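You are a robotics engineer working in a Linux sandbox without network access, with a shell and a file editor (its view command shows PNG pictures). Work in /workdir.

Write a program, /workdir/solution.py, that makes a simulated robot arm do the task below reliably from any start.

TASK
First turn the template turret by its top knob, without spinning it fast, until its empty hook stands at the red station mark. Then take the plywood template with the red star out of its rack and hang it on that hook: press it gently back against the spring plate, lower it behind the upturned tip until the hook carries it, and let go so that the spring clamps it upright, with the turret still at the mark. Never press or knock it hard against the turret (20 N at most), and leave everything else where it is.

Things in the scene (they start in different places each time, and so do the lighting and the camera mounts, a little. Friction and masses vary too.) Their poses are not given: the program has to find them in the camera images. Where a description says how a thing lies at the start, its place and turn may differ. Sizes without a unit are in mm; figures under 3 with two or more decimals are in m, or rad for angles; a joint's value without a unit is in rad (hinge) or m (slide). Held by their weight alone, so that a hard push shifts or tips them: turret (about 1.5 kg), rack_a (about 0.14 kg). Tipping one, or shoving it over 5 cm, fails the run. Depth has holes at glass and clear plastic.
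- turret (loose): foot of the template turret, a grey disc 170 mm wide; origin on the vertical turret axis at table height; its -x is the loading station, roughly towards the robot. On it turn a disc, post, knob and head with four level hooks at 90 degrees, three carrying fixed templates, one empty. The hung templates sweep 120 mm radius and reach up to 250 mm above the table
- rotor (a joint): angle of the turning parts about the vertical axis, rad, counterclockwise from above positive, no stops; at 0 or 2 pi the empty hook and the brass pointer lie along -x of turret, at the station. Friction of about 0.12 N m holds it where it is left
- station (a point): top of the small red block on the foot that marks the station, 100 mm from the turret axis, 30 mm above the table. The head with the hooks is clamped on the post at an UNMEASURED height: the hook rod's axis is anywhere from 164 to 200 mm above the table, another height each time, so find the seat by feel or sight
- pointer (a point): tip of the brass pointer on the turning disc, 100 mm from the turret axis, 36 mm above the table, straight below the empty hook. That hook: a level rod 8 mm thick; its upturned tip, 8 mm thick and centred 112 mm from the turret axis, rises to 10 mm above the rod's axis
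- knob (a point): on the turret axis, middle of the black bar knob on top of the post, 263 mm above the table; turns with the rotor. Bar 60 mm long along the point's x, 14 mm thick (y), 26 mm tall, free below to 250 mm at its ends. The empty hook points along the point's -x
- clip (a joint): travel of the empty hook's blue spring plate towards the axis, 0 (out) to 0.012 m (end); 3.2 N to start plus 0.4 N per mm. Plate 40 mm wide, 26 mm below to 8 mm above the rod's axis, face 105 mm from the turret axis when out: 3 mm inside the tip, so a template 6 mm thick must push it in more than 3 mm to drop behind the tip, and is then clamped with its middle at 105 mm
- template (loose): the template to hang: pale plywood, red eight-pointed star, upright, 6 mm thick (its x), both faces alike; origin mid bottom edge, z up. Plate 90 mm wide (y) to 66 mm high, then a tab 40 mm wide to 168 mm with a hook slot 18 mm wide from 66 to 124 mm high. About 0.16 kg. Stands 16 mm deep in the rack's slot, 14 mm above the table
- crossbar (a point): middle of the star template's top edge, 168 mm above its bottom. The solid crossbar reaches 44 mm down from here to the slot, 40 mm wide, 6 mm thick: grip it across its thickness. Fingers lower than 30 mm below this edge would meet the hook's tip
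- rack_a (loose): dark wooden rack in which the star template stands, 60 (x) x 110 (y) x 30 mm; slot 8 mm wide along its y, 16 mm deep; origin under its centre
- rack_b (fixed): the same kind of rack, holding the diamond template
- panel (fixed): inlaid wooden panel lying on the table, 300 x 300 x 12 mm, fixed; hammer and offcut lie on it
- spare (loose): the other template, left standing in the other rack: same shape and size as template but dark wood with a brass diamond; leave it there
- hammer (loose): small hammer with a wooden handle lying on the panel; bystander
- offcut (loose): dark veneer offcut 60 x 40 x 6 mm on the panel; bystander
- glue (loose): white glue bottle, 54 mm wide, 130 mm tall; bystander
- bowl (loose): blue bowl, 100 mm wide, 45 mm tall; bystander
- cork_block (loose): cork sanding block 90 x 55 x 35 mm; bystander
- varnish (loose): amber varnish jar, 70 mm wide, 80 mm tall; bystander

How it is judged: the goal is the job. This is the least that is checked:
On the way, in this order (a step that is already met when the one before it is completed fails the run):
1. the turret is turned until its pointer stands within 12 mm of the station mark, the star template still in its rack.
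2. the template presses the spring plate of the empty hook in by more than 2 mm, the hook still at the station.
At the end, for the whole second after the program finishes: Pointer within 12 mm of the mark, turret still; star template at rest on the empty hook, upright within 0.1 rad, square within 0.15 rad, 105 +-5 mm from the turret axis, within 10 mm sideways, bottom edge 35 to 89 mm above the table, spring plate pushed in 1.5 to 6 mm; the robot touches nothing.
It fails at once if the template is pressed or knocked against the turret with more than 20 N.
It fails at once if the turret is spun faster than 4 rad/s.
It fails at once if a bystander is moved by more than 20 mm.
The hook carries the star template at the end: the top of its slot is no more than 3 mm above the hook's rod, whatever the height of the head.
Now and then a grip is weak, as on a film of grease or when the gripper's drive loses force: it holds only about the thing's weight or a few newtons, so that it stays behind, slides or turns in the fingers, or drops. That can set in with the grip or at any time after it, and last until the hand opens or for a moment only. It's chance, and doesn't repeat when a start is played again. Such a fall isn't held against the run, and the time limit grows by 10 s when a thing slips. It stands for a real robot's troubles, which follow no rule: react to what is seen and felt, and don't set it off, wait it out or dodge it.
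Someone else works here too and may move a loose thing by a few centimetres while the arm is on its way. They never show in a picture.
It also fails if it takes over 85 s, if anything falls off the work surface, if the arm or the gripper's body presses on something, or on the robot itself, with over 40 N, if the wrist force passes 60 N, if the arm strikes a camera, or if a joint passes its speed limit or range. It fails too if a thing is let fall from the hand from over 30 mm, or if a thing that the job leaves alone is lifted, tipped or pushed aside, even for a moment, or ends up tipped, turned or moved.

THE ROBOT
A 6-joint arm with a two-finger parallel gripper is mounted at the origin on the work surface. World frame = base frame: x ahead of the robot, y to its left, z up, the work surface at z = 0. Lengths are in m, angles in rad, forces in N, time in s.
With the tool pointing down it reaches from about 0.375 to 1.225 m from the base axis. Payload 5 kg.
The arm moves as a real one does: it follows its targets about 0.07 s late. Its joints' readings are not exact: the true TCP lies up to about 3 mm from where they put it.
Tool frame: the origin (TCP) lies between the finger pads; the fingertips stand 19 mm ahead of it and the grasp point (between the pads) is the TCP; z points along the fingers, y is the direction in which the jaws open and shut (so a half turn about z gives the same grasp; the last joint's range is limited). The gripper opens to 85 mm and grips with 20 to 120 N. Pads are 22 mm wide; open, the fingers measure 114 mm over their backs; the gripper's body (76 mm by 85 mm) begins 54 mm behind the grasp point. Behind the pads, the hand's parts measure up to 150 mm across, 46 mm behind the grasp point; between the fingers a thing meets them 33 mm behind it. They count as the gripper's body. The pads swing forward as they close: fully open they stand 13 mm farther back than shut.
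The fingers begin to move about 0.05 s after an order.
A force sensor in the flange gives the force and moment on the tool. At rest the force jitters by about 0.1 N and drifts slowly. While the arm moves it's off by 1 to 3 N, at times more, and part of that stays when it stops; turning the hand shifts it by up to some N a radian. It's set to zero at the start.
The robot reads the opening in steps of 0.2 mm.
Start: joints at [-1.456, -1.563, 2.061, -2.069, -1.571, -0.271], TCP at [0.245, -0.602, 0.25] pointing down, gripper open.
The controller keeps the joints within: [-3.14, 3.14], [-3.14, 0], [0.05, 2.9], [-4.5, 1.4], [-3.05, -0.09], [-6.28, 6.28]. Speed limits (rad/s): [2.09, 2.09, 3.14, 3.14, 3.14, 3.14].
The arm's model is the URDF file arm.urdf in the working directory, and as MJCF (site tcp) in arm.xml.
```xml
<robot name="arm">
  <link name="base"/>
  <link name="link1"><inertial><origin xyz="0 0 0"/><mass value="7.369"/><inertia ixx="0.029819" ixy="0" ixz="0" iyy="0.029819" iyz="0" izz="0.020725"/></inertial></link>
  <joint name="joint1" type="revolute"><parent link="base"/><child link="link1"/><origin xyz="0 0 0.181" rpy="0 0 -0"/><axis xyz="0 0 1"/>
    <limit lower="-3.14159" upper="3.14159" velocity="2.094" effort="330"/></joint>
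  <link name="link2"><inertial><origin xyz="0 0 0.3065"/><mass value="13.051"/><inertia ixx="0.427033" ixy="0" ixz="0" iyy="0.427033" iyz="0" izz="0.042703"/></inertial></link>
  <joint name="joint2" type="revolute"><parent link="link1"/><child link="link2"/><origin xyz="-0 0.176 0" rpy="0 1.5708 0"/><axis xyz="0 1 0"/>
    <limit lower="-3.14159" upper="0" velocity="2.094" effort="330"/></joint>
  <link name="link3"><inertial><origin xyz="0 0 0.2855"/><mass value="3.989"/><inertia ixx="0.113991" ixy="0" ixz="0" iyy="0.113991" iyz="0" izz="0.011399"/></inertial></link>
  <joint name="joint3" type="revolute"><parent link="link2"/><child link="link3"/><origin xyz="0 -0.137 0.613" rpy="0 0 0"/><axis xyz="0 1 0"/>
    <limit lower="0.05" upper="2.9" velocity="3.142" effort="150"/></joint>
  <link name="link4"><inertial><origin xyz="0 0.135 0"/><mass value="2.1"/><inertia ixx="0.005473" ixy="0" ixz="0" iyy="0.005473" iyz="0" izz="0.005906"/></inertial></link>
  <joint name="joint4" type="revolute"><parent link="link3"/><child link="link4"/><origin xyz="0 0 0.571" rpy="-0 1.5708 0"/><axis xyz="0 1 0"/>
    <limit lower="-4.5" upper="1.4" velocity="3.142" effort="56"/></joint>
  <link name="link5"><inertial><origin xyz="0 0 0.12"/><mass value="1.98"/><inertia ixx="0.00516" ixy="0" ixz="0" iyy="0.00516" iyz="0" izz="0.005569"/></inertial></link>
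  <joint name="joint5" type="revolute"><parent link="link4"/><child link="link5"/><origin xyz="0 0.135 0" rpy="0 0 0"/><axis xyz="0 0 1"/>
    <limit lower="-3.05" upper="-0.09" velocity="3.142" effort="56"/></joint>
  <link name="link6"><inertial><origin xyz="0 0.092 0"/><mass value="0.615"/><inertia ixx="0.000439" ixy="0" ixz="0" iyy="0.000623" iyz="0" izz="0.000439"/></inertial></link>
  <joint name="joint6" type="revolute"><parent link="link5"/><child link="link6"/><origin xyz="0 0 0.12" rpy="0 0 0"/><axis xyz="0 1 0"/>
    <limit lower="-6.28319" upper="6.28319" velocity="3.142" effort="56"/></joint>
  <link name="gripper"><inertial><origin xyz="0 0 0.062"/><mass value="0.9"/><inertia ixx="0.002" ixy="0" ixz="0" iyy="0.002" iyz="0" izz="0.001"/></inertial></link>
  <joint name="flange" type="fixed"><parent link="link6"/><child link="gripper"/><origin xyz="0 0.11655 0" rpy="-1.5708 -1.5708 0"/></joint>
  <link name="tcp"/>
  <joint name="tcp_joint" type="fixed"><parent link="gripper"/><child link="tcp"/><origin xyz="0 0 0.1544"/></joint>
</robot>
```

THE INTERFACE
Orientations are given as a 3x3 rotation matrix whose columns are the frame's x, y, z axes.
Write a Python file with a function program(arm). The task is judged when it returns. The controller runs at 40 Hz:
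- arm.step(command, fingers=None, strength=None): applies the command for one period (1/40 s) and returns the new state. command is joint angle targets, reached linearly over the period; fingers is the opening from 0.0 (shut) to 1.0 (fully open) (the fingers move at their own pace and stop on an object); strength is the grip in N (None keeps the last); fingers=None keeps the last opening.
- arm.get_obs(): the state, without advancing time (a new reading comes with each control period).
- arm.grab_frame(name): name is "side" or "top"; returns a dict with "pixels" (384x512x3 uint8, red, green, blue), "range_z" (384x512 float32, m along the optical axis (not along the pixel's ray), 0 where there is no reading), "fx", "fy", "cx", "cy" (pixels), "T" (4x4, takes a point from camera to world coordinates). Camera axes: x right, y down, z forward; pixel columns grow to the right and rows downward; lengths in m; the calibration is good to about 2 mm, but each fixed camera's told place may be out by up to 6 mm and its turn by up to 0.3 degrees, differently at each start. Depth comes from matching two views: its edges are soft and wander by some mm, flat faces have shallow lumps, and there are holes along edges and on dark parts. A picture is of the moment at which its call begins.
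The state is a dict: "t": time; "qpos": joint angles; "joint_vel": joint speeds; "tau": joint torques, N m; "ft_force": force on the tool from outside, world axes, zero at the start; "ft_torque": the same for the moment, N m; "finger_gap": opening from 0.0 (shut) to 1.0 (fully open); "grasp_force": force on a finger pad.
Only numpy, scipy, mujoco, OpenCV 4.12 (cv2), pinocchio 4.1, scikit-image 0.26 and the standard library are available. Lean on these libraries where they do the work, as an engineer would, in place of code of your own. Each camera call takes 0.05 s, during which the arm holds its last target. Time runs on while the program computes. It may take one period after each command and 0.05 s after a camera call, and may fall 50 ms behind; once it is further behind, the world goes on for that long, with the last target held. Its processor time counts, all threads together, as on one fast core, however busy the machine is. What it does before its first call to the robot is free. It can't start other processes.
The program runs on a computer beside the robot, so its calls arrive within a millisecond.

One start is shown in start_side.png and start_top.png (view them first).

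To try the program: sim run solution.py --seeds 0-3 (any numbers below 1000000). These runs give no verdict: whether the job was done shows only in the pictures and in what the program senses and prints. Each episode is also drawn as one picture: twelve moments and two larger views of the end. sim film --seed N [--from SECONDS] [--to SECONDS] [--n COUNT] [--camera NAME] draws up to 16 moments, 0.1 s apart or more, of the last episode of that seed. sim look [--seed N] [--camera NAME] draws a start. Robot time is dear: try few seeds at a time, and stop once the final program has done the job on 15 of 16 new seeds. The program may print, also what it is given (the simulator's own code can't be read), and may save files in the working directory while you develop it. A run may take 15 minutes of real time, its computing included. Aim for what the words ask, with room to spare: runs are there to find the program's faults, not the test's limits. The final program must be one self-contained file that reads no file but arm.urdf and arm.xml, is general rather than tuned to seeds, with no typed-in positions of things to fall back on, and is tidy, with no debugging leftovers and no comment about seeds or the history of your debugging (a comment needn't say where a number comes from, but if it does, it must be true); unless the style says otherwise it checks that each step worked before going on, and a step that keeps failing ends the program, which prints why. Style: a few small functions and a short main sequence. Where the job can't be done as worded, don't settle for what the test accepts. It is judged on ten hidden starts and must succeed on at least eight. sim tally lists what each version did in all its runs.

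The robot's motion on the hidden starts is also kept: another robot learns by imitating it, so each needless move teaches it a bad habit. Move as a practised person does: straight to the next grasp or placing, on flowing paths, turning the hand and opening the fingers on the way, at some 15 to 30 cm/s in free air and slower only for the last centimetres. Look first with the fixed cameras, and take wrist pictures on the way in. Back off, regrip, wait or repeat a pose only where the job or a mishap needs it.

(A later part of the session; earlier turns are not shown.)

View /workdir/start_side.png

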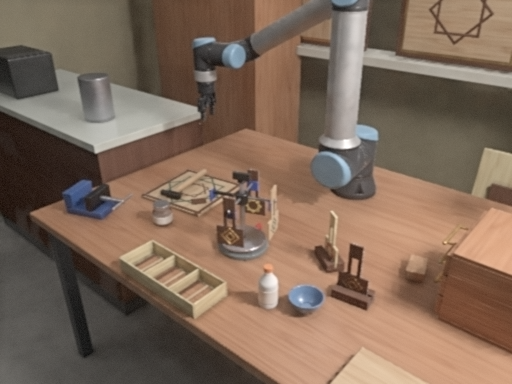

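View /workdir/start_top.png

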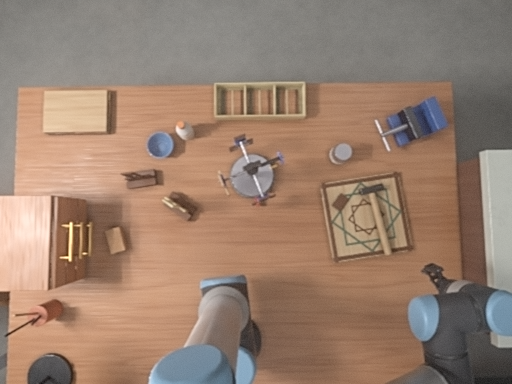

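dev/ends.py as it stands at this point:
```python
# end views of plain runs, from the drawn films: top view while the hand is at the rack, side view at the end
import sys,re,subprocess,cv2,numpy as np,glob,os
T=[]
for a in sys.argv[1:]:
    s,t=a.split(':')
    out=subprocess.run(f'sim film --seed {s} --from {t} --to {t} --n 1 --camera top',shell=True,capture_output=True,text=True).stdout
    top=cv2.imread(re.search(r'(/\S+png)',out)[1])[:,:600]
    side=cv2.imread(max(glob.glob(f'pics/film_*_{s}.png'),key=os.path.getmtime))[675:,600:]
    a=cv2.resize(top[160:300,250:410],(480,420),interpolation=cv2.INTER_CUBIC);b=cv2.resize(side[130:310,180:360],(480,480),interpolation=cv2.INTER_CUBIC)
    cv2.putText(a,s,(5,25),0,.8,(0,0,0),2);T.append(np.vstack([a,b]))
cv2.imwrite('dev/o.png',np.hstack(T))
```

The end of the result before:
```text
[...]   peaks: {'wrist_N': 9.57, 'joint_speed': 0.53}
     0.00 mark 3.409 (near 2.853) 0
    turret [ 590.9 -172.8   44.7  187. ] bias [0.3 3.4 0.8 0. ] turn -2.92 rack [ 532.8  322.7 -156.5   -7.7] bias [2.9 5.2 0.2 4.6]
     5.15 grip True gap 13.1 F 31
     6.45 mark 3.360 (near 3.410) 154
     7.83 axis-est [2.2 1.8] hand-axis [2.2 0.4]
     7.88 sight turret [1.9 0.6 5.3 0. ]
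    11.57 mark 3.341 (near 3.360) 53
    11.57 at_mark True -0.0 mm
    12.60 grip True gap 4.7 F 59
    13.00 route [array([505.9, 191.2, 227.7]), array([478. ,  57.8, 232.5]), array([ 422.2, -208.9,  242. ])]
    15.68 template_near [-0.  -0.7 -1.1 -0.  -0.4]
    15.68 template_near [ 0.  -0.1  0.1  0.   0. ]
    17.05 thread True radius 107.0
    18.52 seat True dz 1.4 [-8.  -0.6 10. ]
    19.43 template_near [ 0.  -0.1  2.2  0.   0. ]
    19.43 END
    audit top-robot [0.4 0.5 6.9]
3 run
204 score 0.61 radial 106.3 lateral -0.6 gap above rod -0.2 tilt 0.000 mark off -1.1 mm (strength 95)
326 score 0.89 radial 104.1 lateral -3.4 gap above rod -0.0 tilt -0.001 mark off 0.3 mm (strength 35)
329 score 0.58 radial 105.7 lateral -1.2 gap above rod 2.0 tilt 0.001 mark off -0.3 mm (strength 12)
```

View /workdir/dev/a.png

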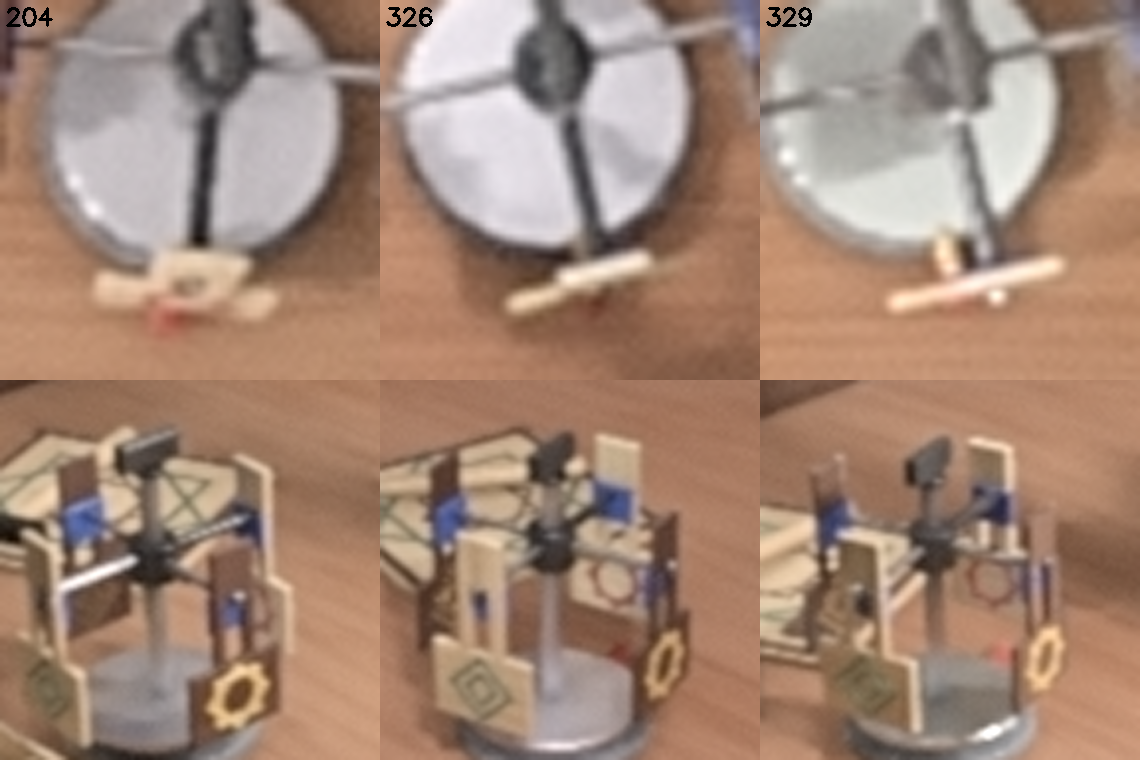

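```bash
cd /workdir && awk 'length>120' solution.py; md5sum solution.py; sim run solution.py --seeds 400-403 | tee dev/final.txt | grep -v drawn; python dev/ends.py 400:11.5 401:11.5 402:11.5 403:11.5
```

View /workdir/dev/o.png

```text
872d27035a21fa3a38be2be9b9db65cc  solution.py
seed 400: ran (19.82 s, 0.45 s of it while the program computed)
  peaks (forces smoothed over 0.04 s; joint_speed as a share of its limit): {'wrist_N': 8.37, 'joint_speed': 0.47}
seed 401: ran (18.75 s, 0.42 s of it while the program computed)
  peaks (forces smoothed over 0.04 s; joint_speed as a share of its limit): {'wrist_N': 9.59, 'joint_speed': 0.53}
seed 402: ran (21.73 s, 0.43 s of it while the program computed)
  peaks (forces smoothed over 0.04 s; joint_speed as a share of its limit): {'wrist_N': 9.81, 'joint_speed': 0.47}; upsets: ['turret was moved 20 mm at 3.4 s']
seed 403: ran (21.88 s, 0.48 s of it while the program computed)
  peaks (forces smoothed over 0.04 s; joint_speed as a share of its limit): {'wrist_N': 9.42, 'joint_speed': 0.48}; upsets: ['turret was moved 28 mm at 15.4 s']
4 run
```

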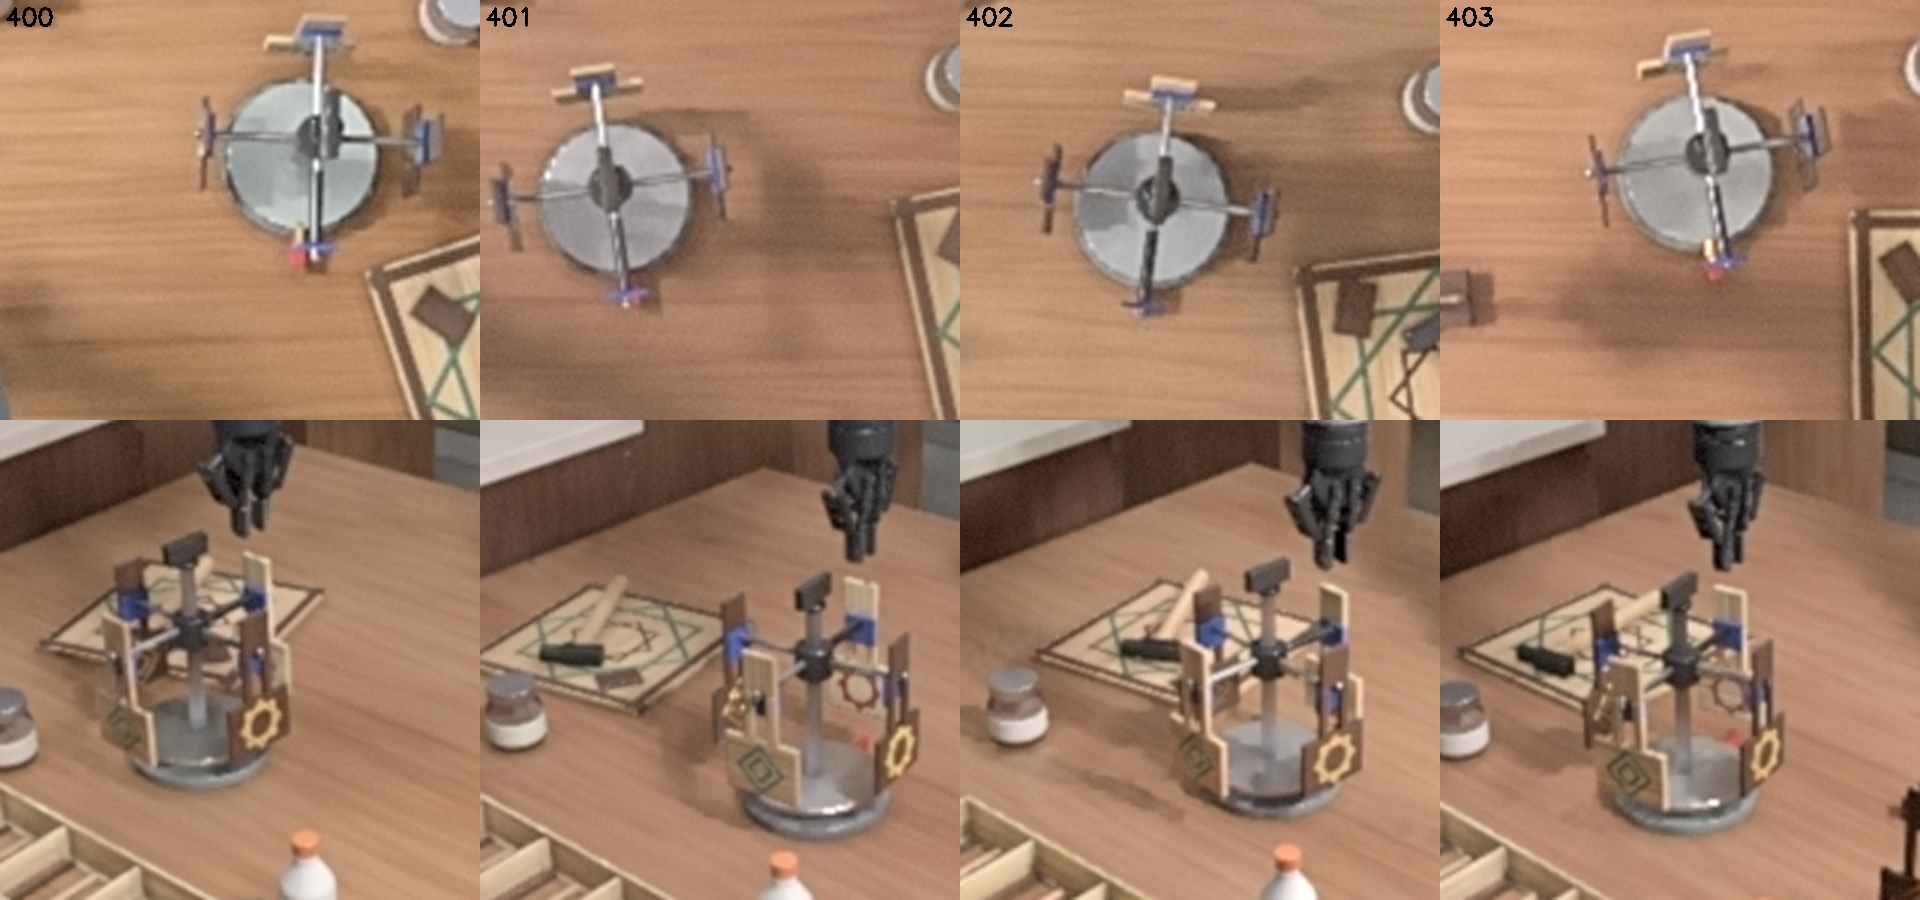

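```bash
cd /workdir && sim run solution.py --seeds 404-407 | tee -a dev/final.txt | grep -v drawn; python dev/ends.py 404:11.5 405:11.5 406:11.5 407:11.5
```

View /workdir/dev/o.png

```text
seed 404: ran (19.32 s, 0.39 s of it while the program computed)
  peaks (forces smoothed over 0.04 s; joint_speed as a share of its limit): {'wrist_N': 9.18, 'joint_speed': 0.47}
seed 405: ran (20.82 s, 0.37 s of it while the program computed)
  peaks (forces smoothed over 0.04 s; joint_speed as a share of its limit): {'wrist_N': 9.24, 'joint_speed': 0.47}
seed 406: ran (18.52 s, 0.39 s of it while the program computed)
  peaks (forces smoothed over 0.04 s; joint_speed as a share of its limit): {'wrist_N': 8.41, 'joint_speed': 0.47}
seed 407: ran (26.59 s, 0.39 s of it while the program computed)
  peaks (forces smoothed over 0.04 s; joint_speed as a share of its limit): {'wrist_N': 10.99, 'joint_speed': 0.46}
4 run
```

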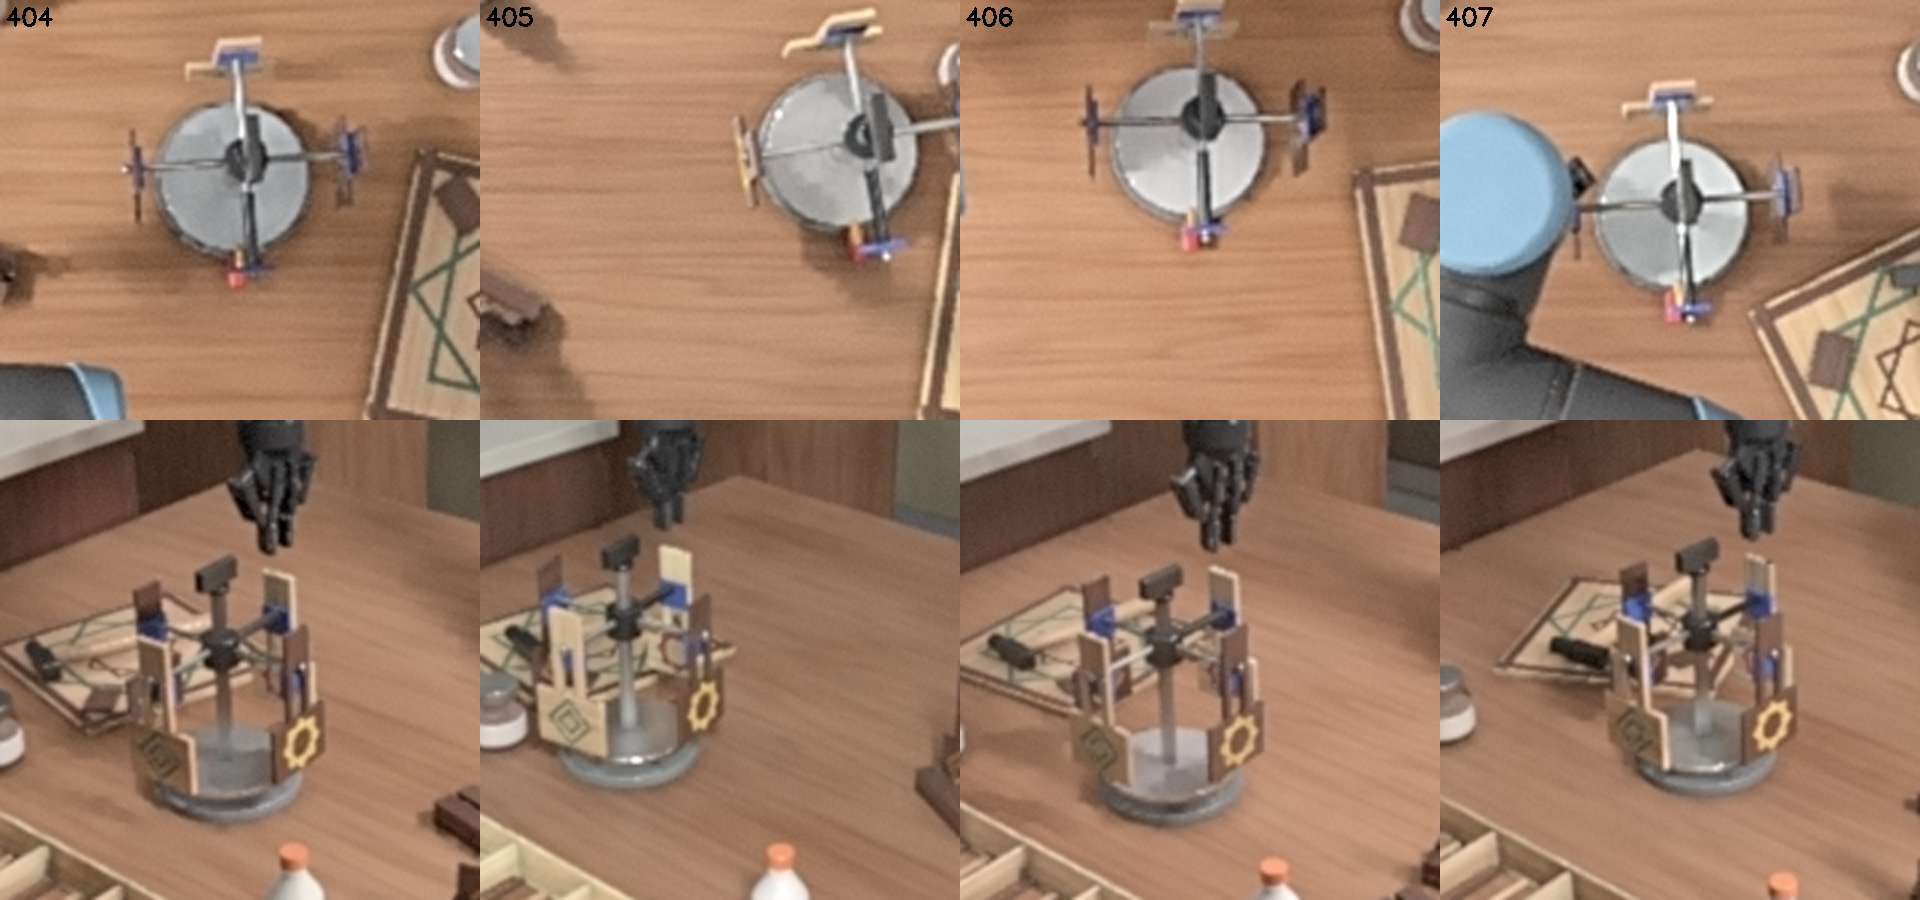

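```bash
cd /workdir && sim run solution.py --seeds 408-411 | tee -a dev/final.txt | grep -v drawn; python dev/ends.py 407:18.5 408:11.5 409:11.5 410:11.5 411:11.5
```

View /workdir/dev/o.png

```text
seed 408: ran (20.52 s, 0.4 s of it while the program computed)
  peaks (forces smoothed over 0.04 s; joint_speed as a share of its limit): {'wrist_N': 10.43, 'joint_speed': 0.55}; upsets: ['turret was moved 26 mm at 3.7 s']
seed 409: ran (20.17 s, 0.42 s of it while the program computed)
  peaks (forces smoothed over 0.04 s; joint_speed as a share of its limit): {'wrist_N': 9.07, 'joint_speed': 0.47}
seed 410: ran (18.98 s, 0.36 s of it while the program computed)
  peaks (forces smoothed over 0.04 s; joint_speed as a share of its limit): {'wrist_N': 9.79, 'joint_speed': 0.47}
seed 411: ran (19.48 s, 0.43 s of it while the program computed)
  peaks (forces smoothed over 0.04 s; joint_speed as a share of its limit): {'wrist_N': 8.75, 'joint_speed': 0.47}
4 run
```

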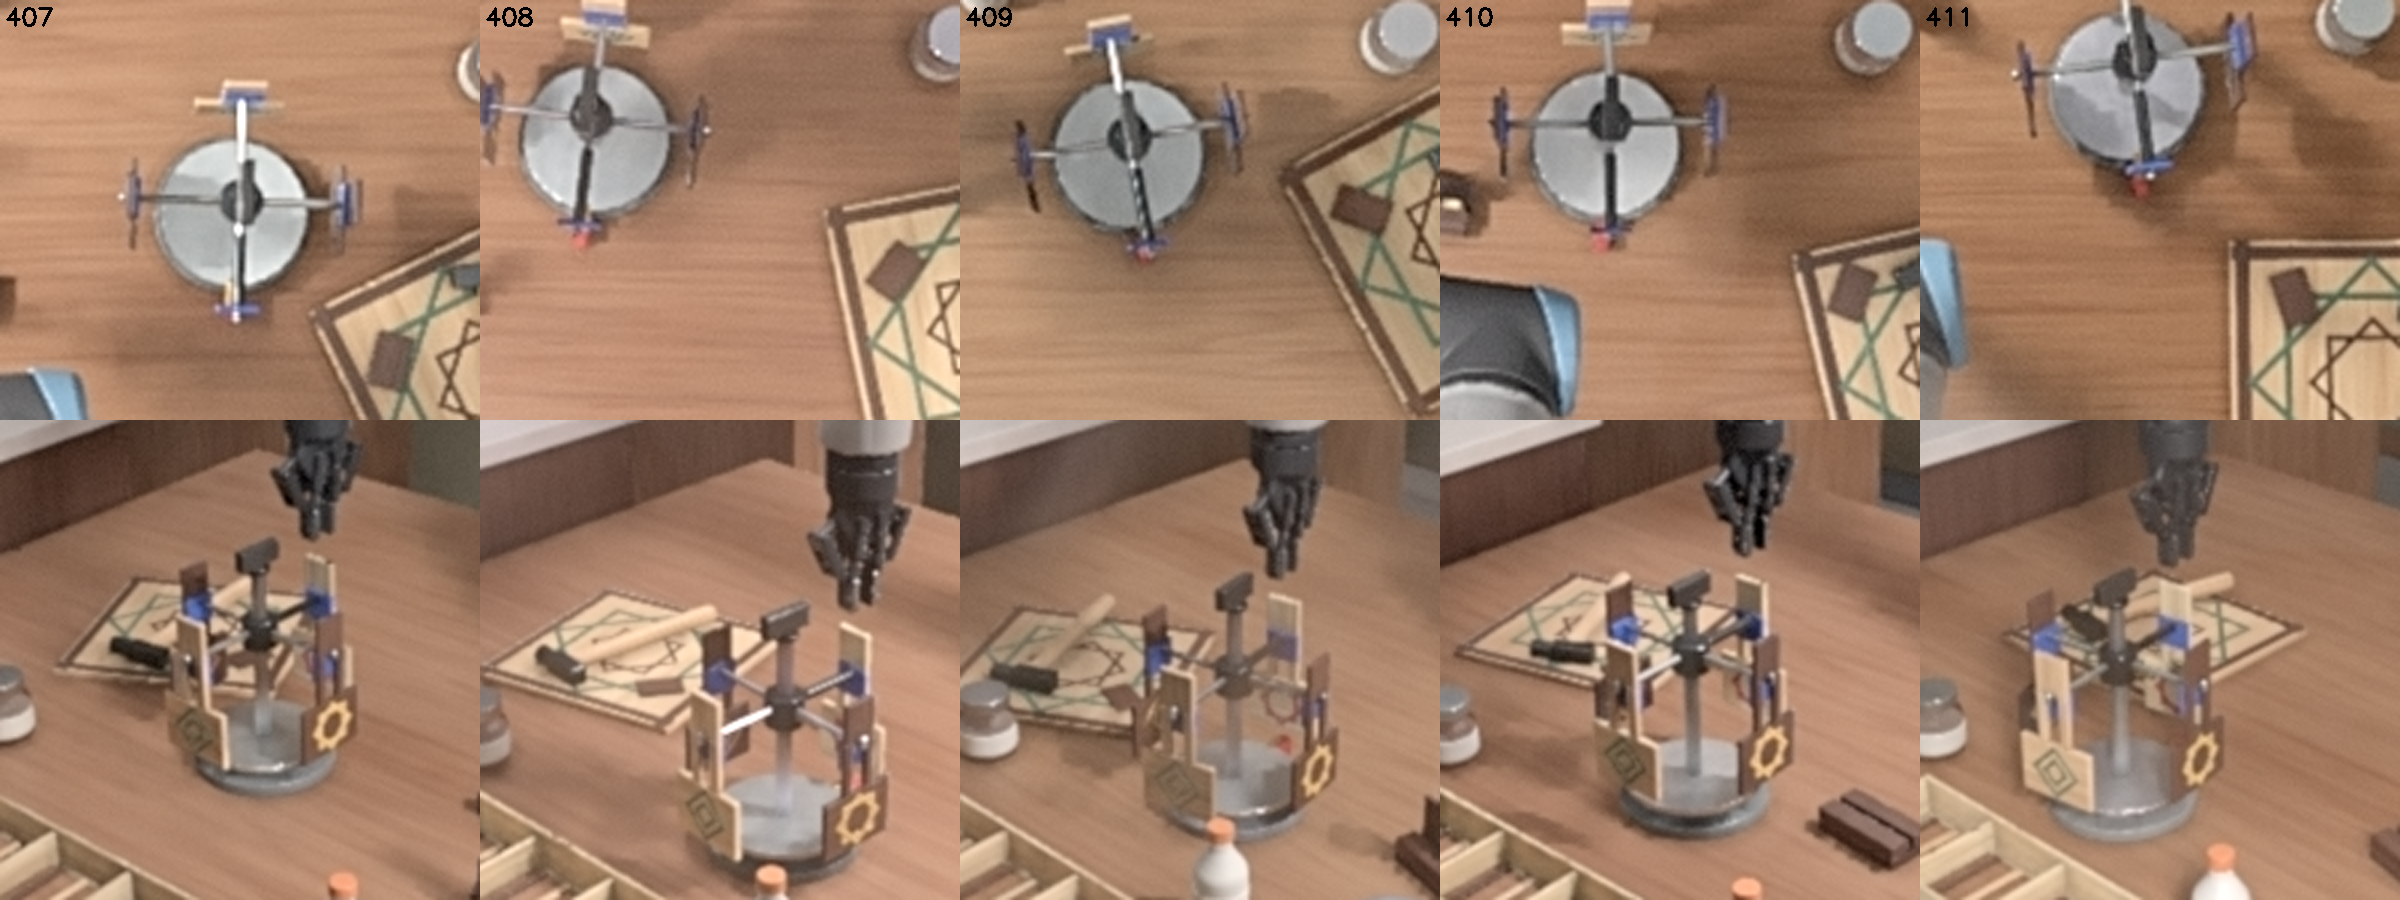

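```bash
cd /workdir && sim run solution.py --seeds 412-415 | tee -a dev/final.txt | grep -v drawn; python dev/ends.py 412:11.5 413:11.5 414:11.5 415:11.5; sim tally | tail -12; md5sum solution.py; grep -n "print\|open(\|seed" solution.py; wc -l solution.py
```

View /workdir/dev/o.png

```text
seed 412: ran (18.34 s, 0.42 s of it while the program computed)
  peaks (forces smoothed over 0.04 s; joint_speed as a share of its limit): {'wrist_N': 8.79, 'joint_speed': 0.48}
seed 413: ran (19.35 s, 0.45 s of it while the program computed)
  peaks (forces smoothed over 0.04 s; joint_speed as a share of its limit): {'wrist_N': 9.83, 'joint_speed': 0.46}
seed 414: ran (19.88 s, 0.43 s of it while the program computed)
  peaks (forces smoothed over 0.04 s; joint_speed as a share of its limit): {'wrist_N': 9.39, 'joint_speed': 0.52}
seed 415: ran (19.15 s, 0.45 s of it while the program computed)
  peaks (forces smoothed over 0.04 s; joint_speed as a share of its limit): {'wrist_N': 8.18, 'joint_speed': 0.47}
4 run
version 8, dev/x.py: 3 runs, on seeds 25,27-28; peak wrist force 48 N, highest fall 57 mm, largest shift of a thing to be left alone 0 mm
version 9, dev/x.py: 4 runs, on seeds 23,26,28-29; peak wrist force 27 N, highest fall 47 mm, largest shift of a thing to be left alone 0 mm
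version 10, dev/x.py: 2 runs, on seeds 30-31; peak wrist force 12 N, highest fall 38 mm, largest shift of a thing to be left alone 0 mm
version 11, dev/x.py: 1 runs, on seeds 31; peak wrist force 10 N, highest fall 0 mm, largest shift of a thing to be left alone 0 mm
version 12, dev/x.py: 1 runs, on seeds 28; peak wrist force 17 N, highest fall 47 mm, largest shift of a thing to be left alone 0 mm
version 13, solution.py: 4 runs, on seeds 100-103; peak wrist force 10 N, highest fall 0 mm, largest shift of a thing to be left alone 1 mm
version 14, dev/x.py: 2 runs, on seeds 102-103; peak wrist force 9 N, highest fall 0 mm, largest shift of a thing to be left alone 0 mm
version 15, solution.py: 8 runs, on seeds 200-207; peak wrist force 11 N, highest fall 0 mm, largest shift of a thing to be left alone 1 mm
version 16, dev/x.py: 1 runs, on seeds 204; peak wrist force 2 N, highest fall 0 mm, largest shift of a thing to be left alone 0 mm
version 17, dev/cap2.py: 40 runs, on seeds 300-339; peak wrist force 0 N, highest fall 0 mm, largest shift of a thing to be left alone 0 mm
version 18, dev/x.py: 3 runs, on seeds 204,326,329; peak wrist force 10 N, highest fall 0 mm, largest shift of a thing to be left alone 0 mm
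version 19, solution.py as it stands: 16 runs, on seeds 400-415; peak wrist force 11 N, highest fall 0 mm, largest shift of a thing to be left alone 26 mm
872d27035a21fa3a38be2be9b9db65cc  solution.py
1002:        print("Stopped:", failure)
1002 solution.py
```

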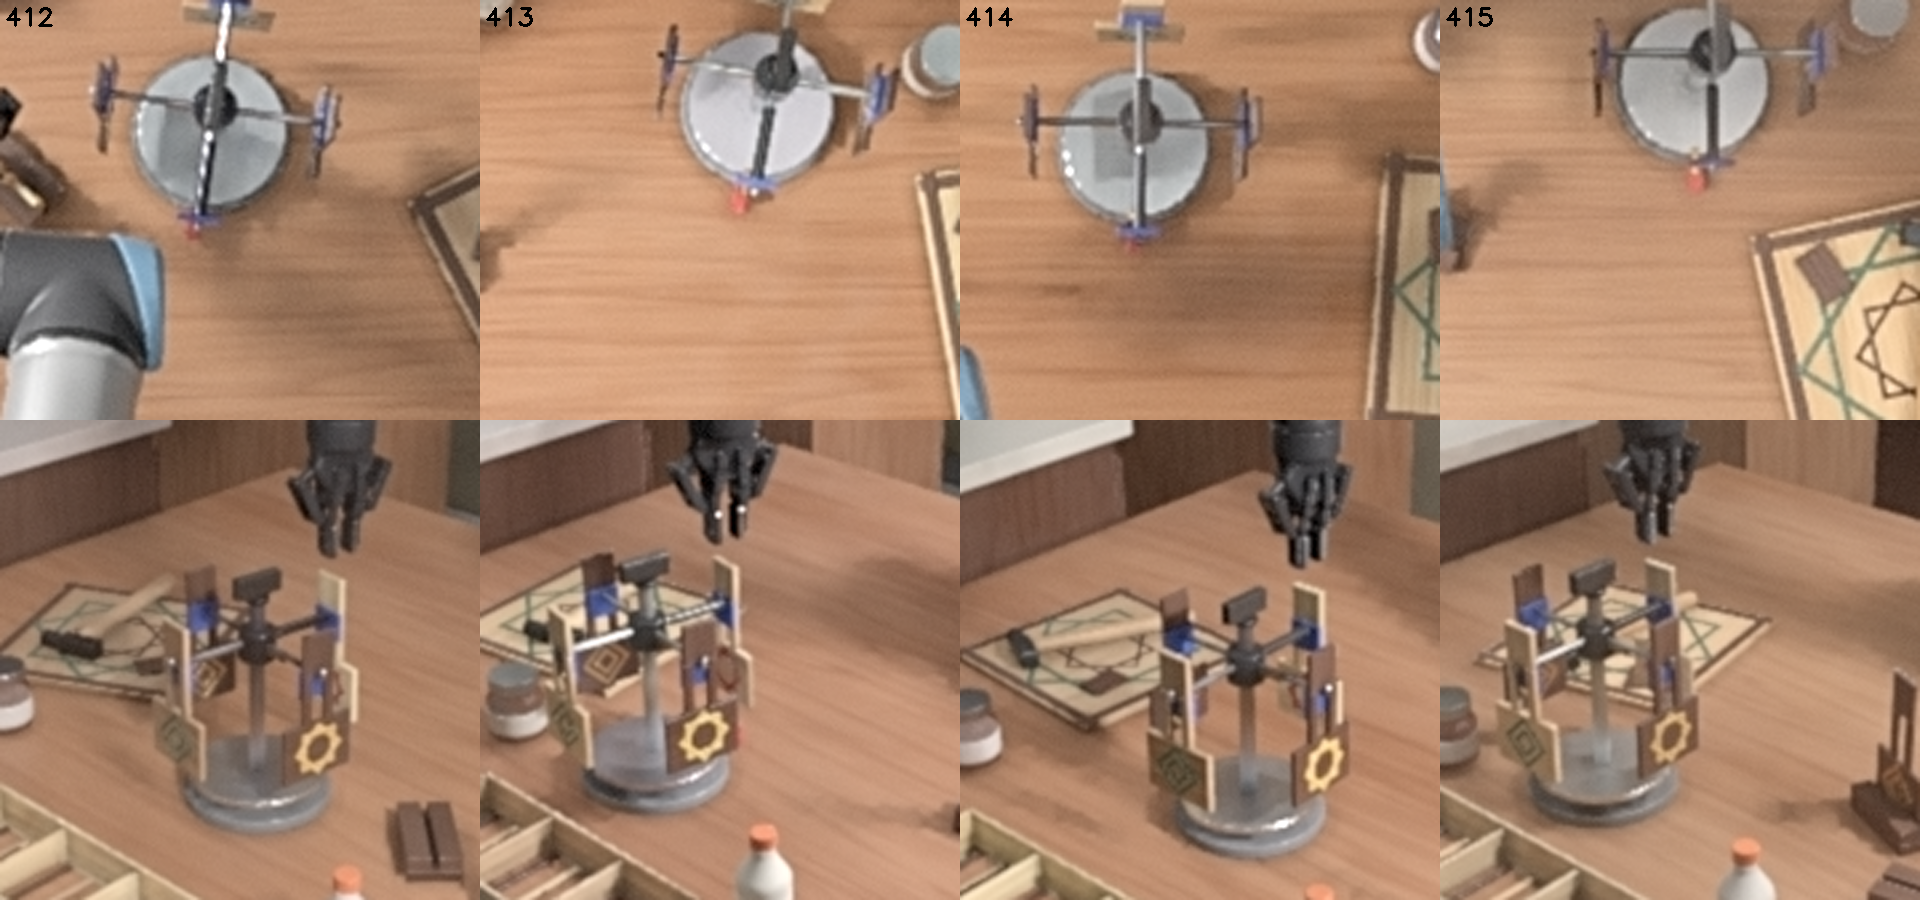

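```bash
cd /workdir && cat > dev/diffs.py <<'E'
import sys,re,subprocess,cv2,numpy as np
T=[]
for s in sys.argv[1:]:
    out=subprocess.run(f'sim film --seed {s} --from 0 --to 99 --n 2 --camera side',shell=True,capture_output=True,text=True).stdout
    im=cv2.imread(re.search(r'(/\S+png)',out)[1]).astype(int);a,b=im[:450,:600],im[:450,600:1200]
    d=np.clip(128+2*(b-a),0,255).astype('u1')[150:420,130:560].copy();cv2.putText(d,s,(5,25),0,.8,(0,0,0),2);T.append(d)
T+=[T[0]*0]*(-len(T)%4)
cv2.imwrite('dev/o.png',np.vstack([np.hstack(T[i:i+4]) for i in range(0,len(T),4)]))
E
python dev/diffs.py $(seq 400 415)
```

View /workdir/dev/o.png

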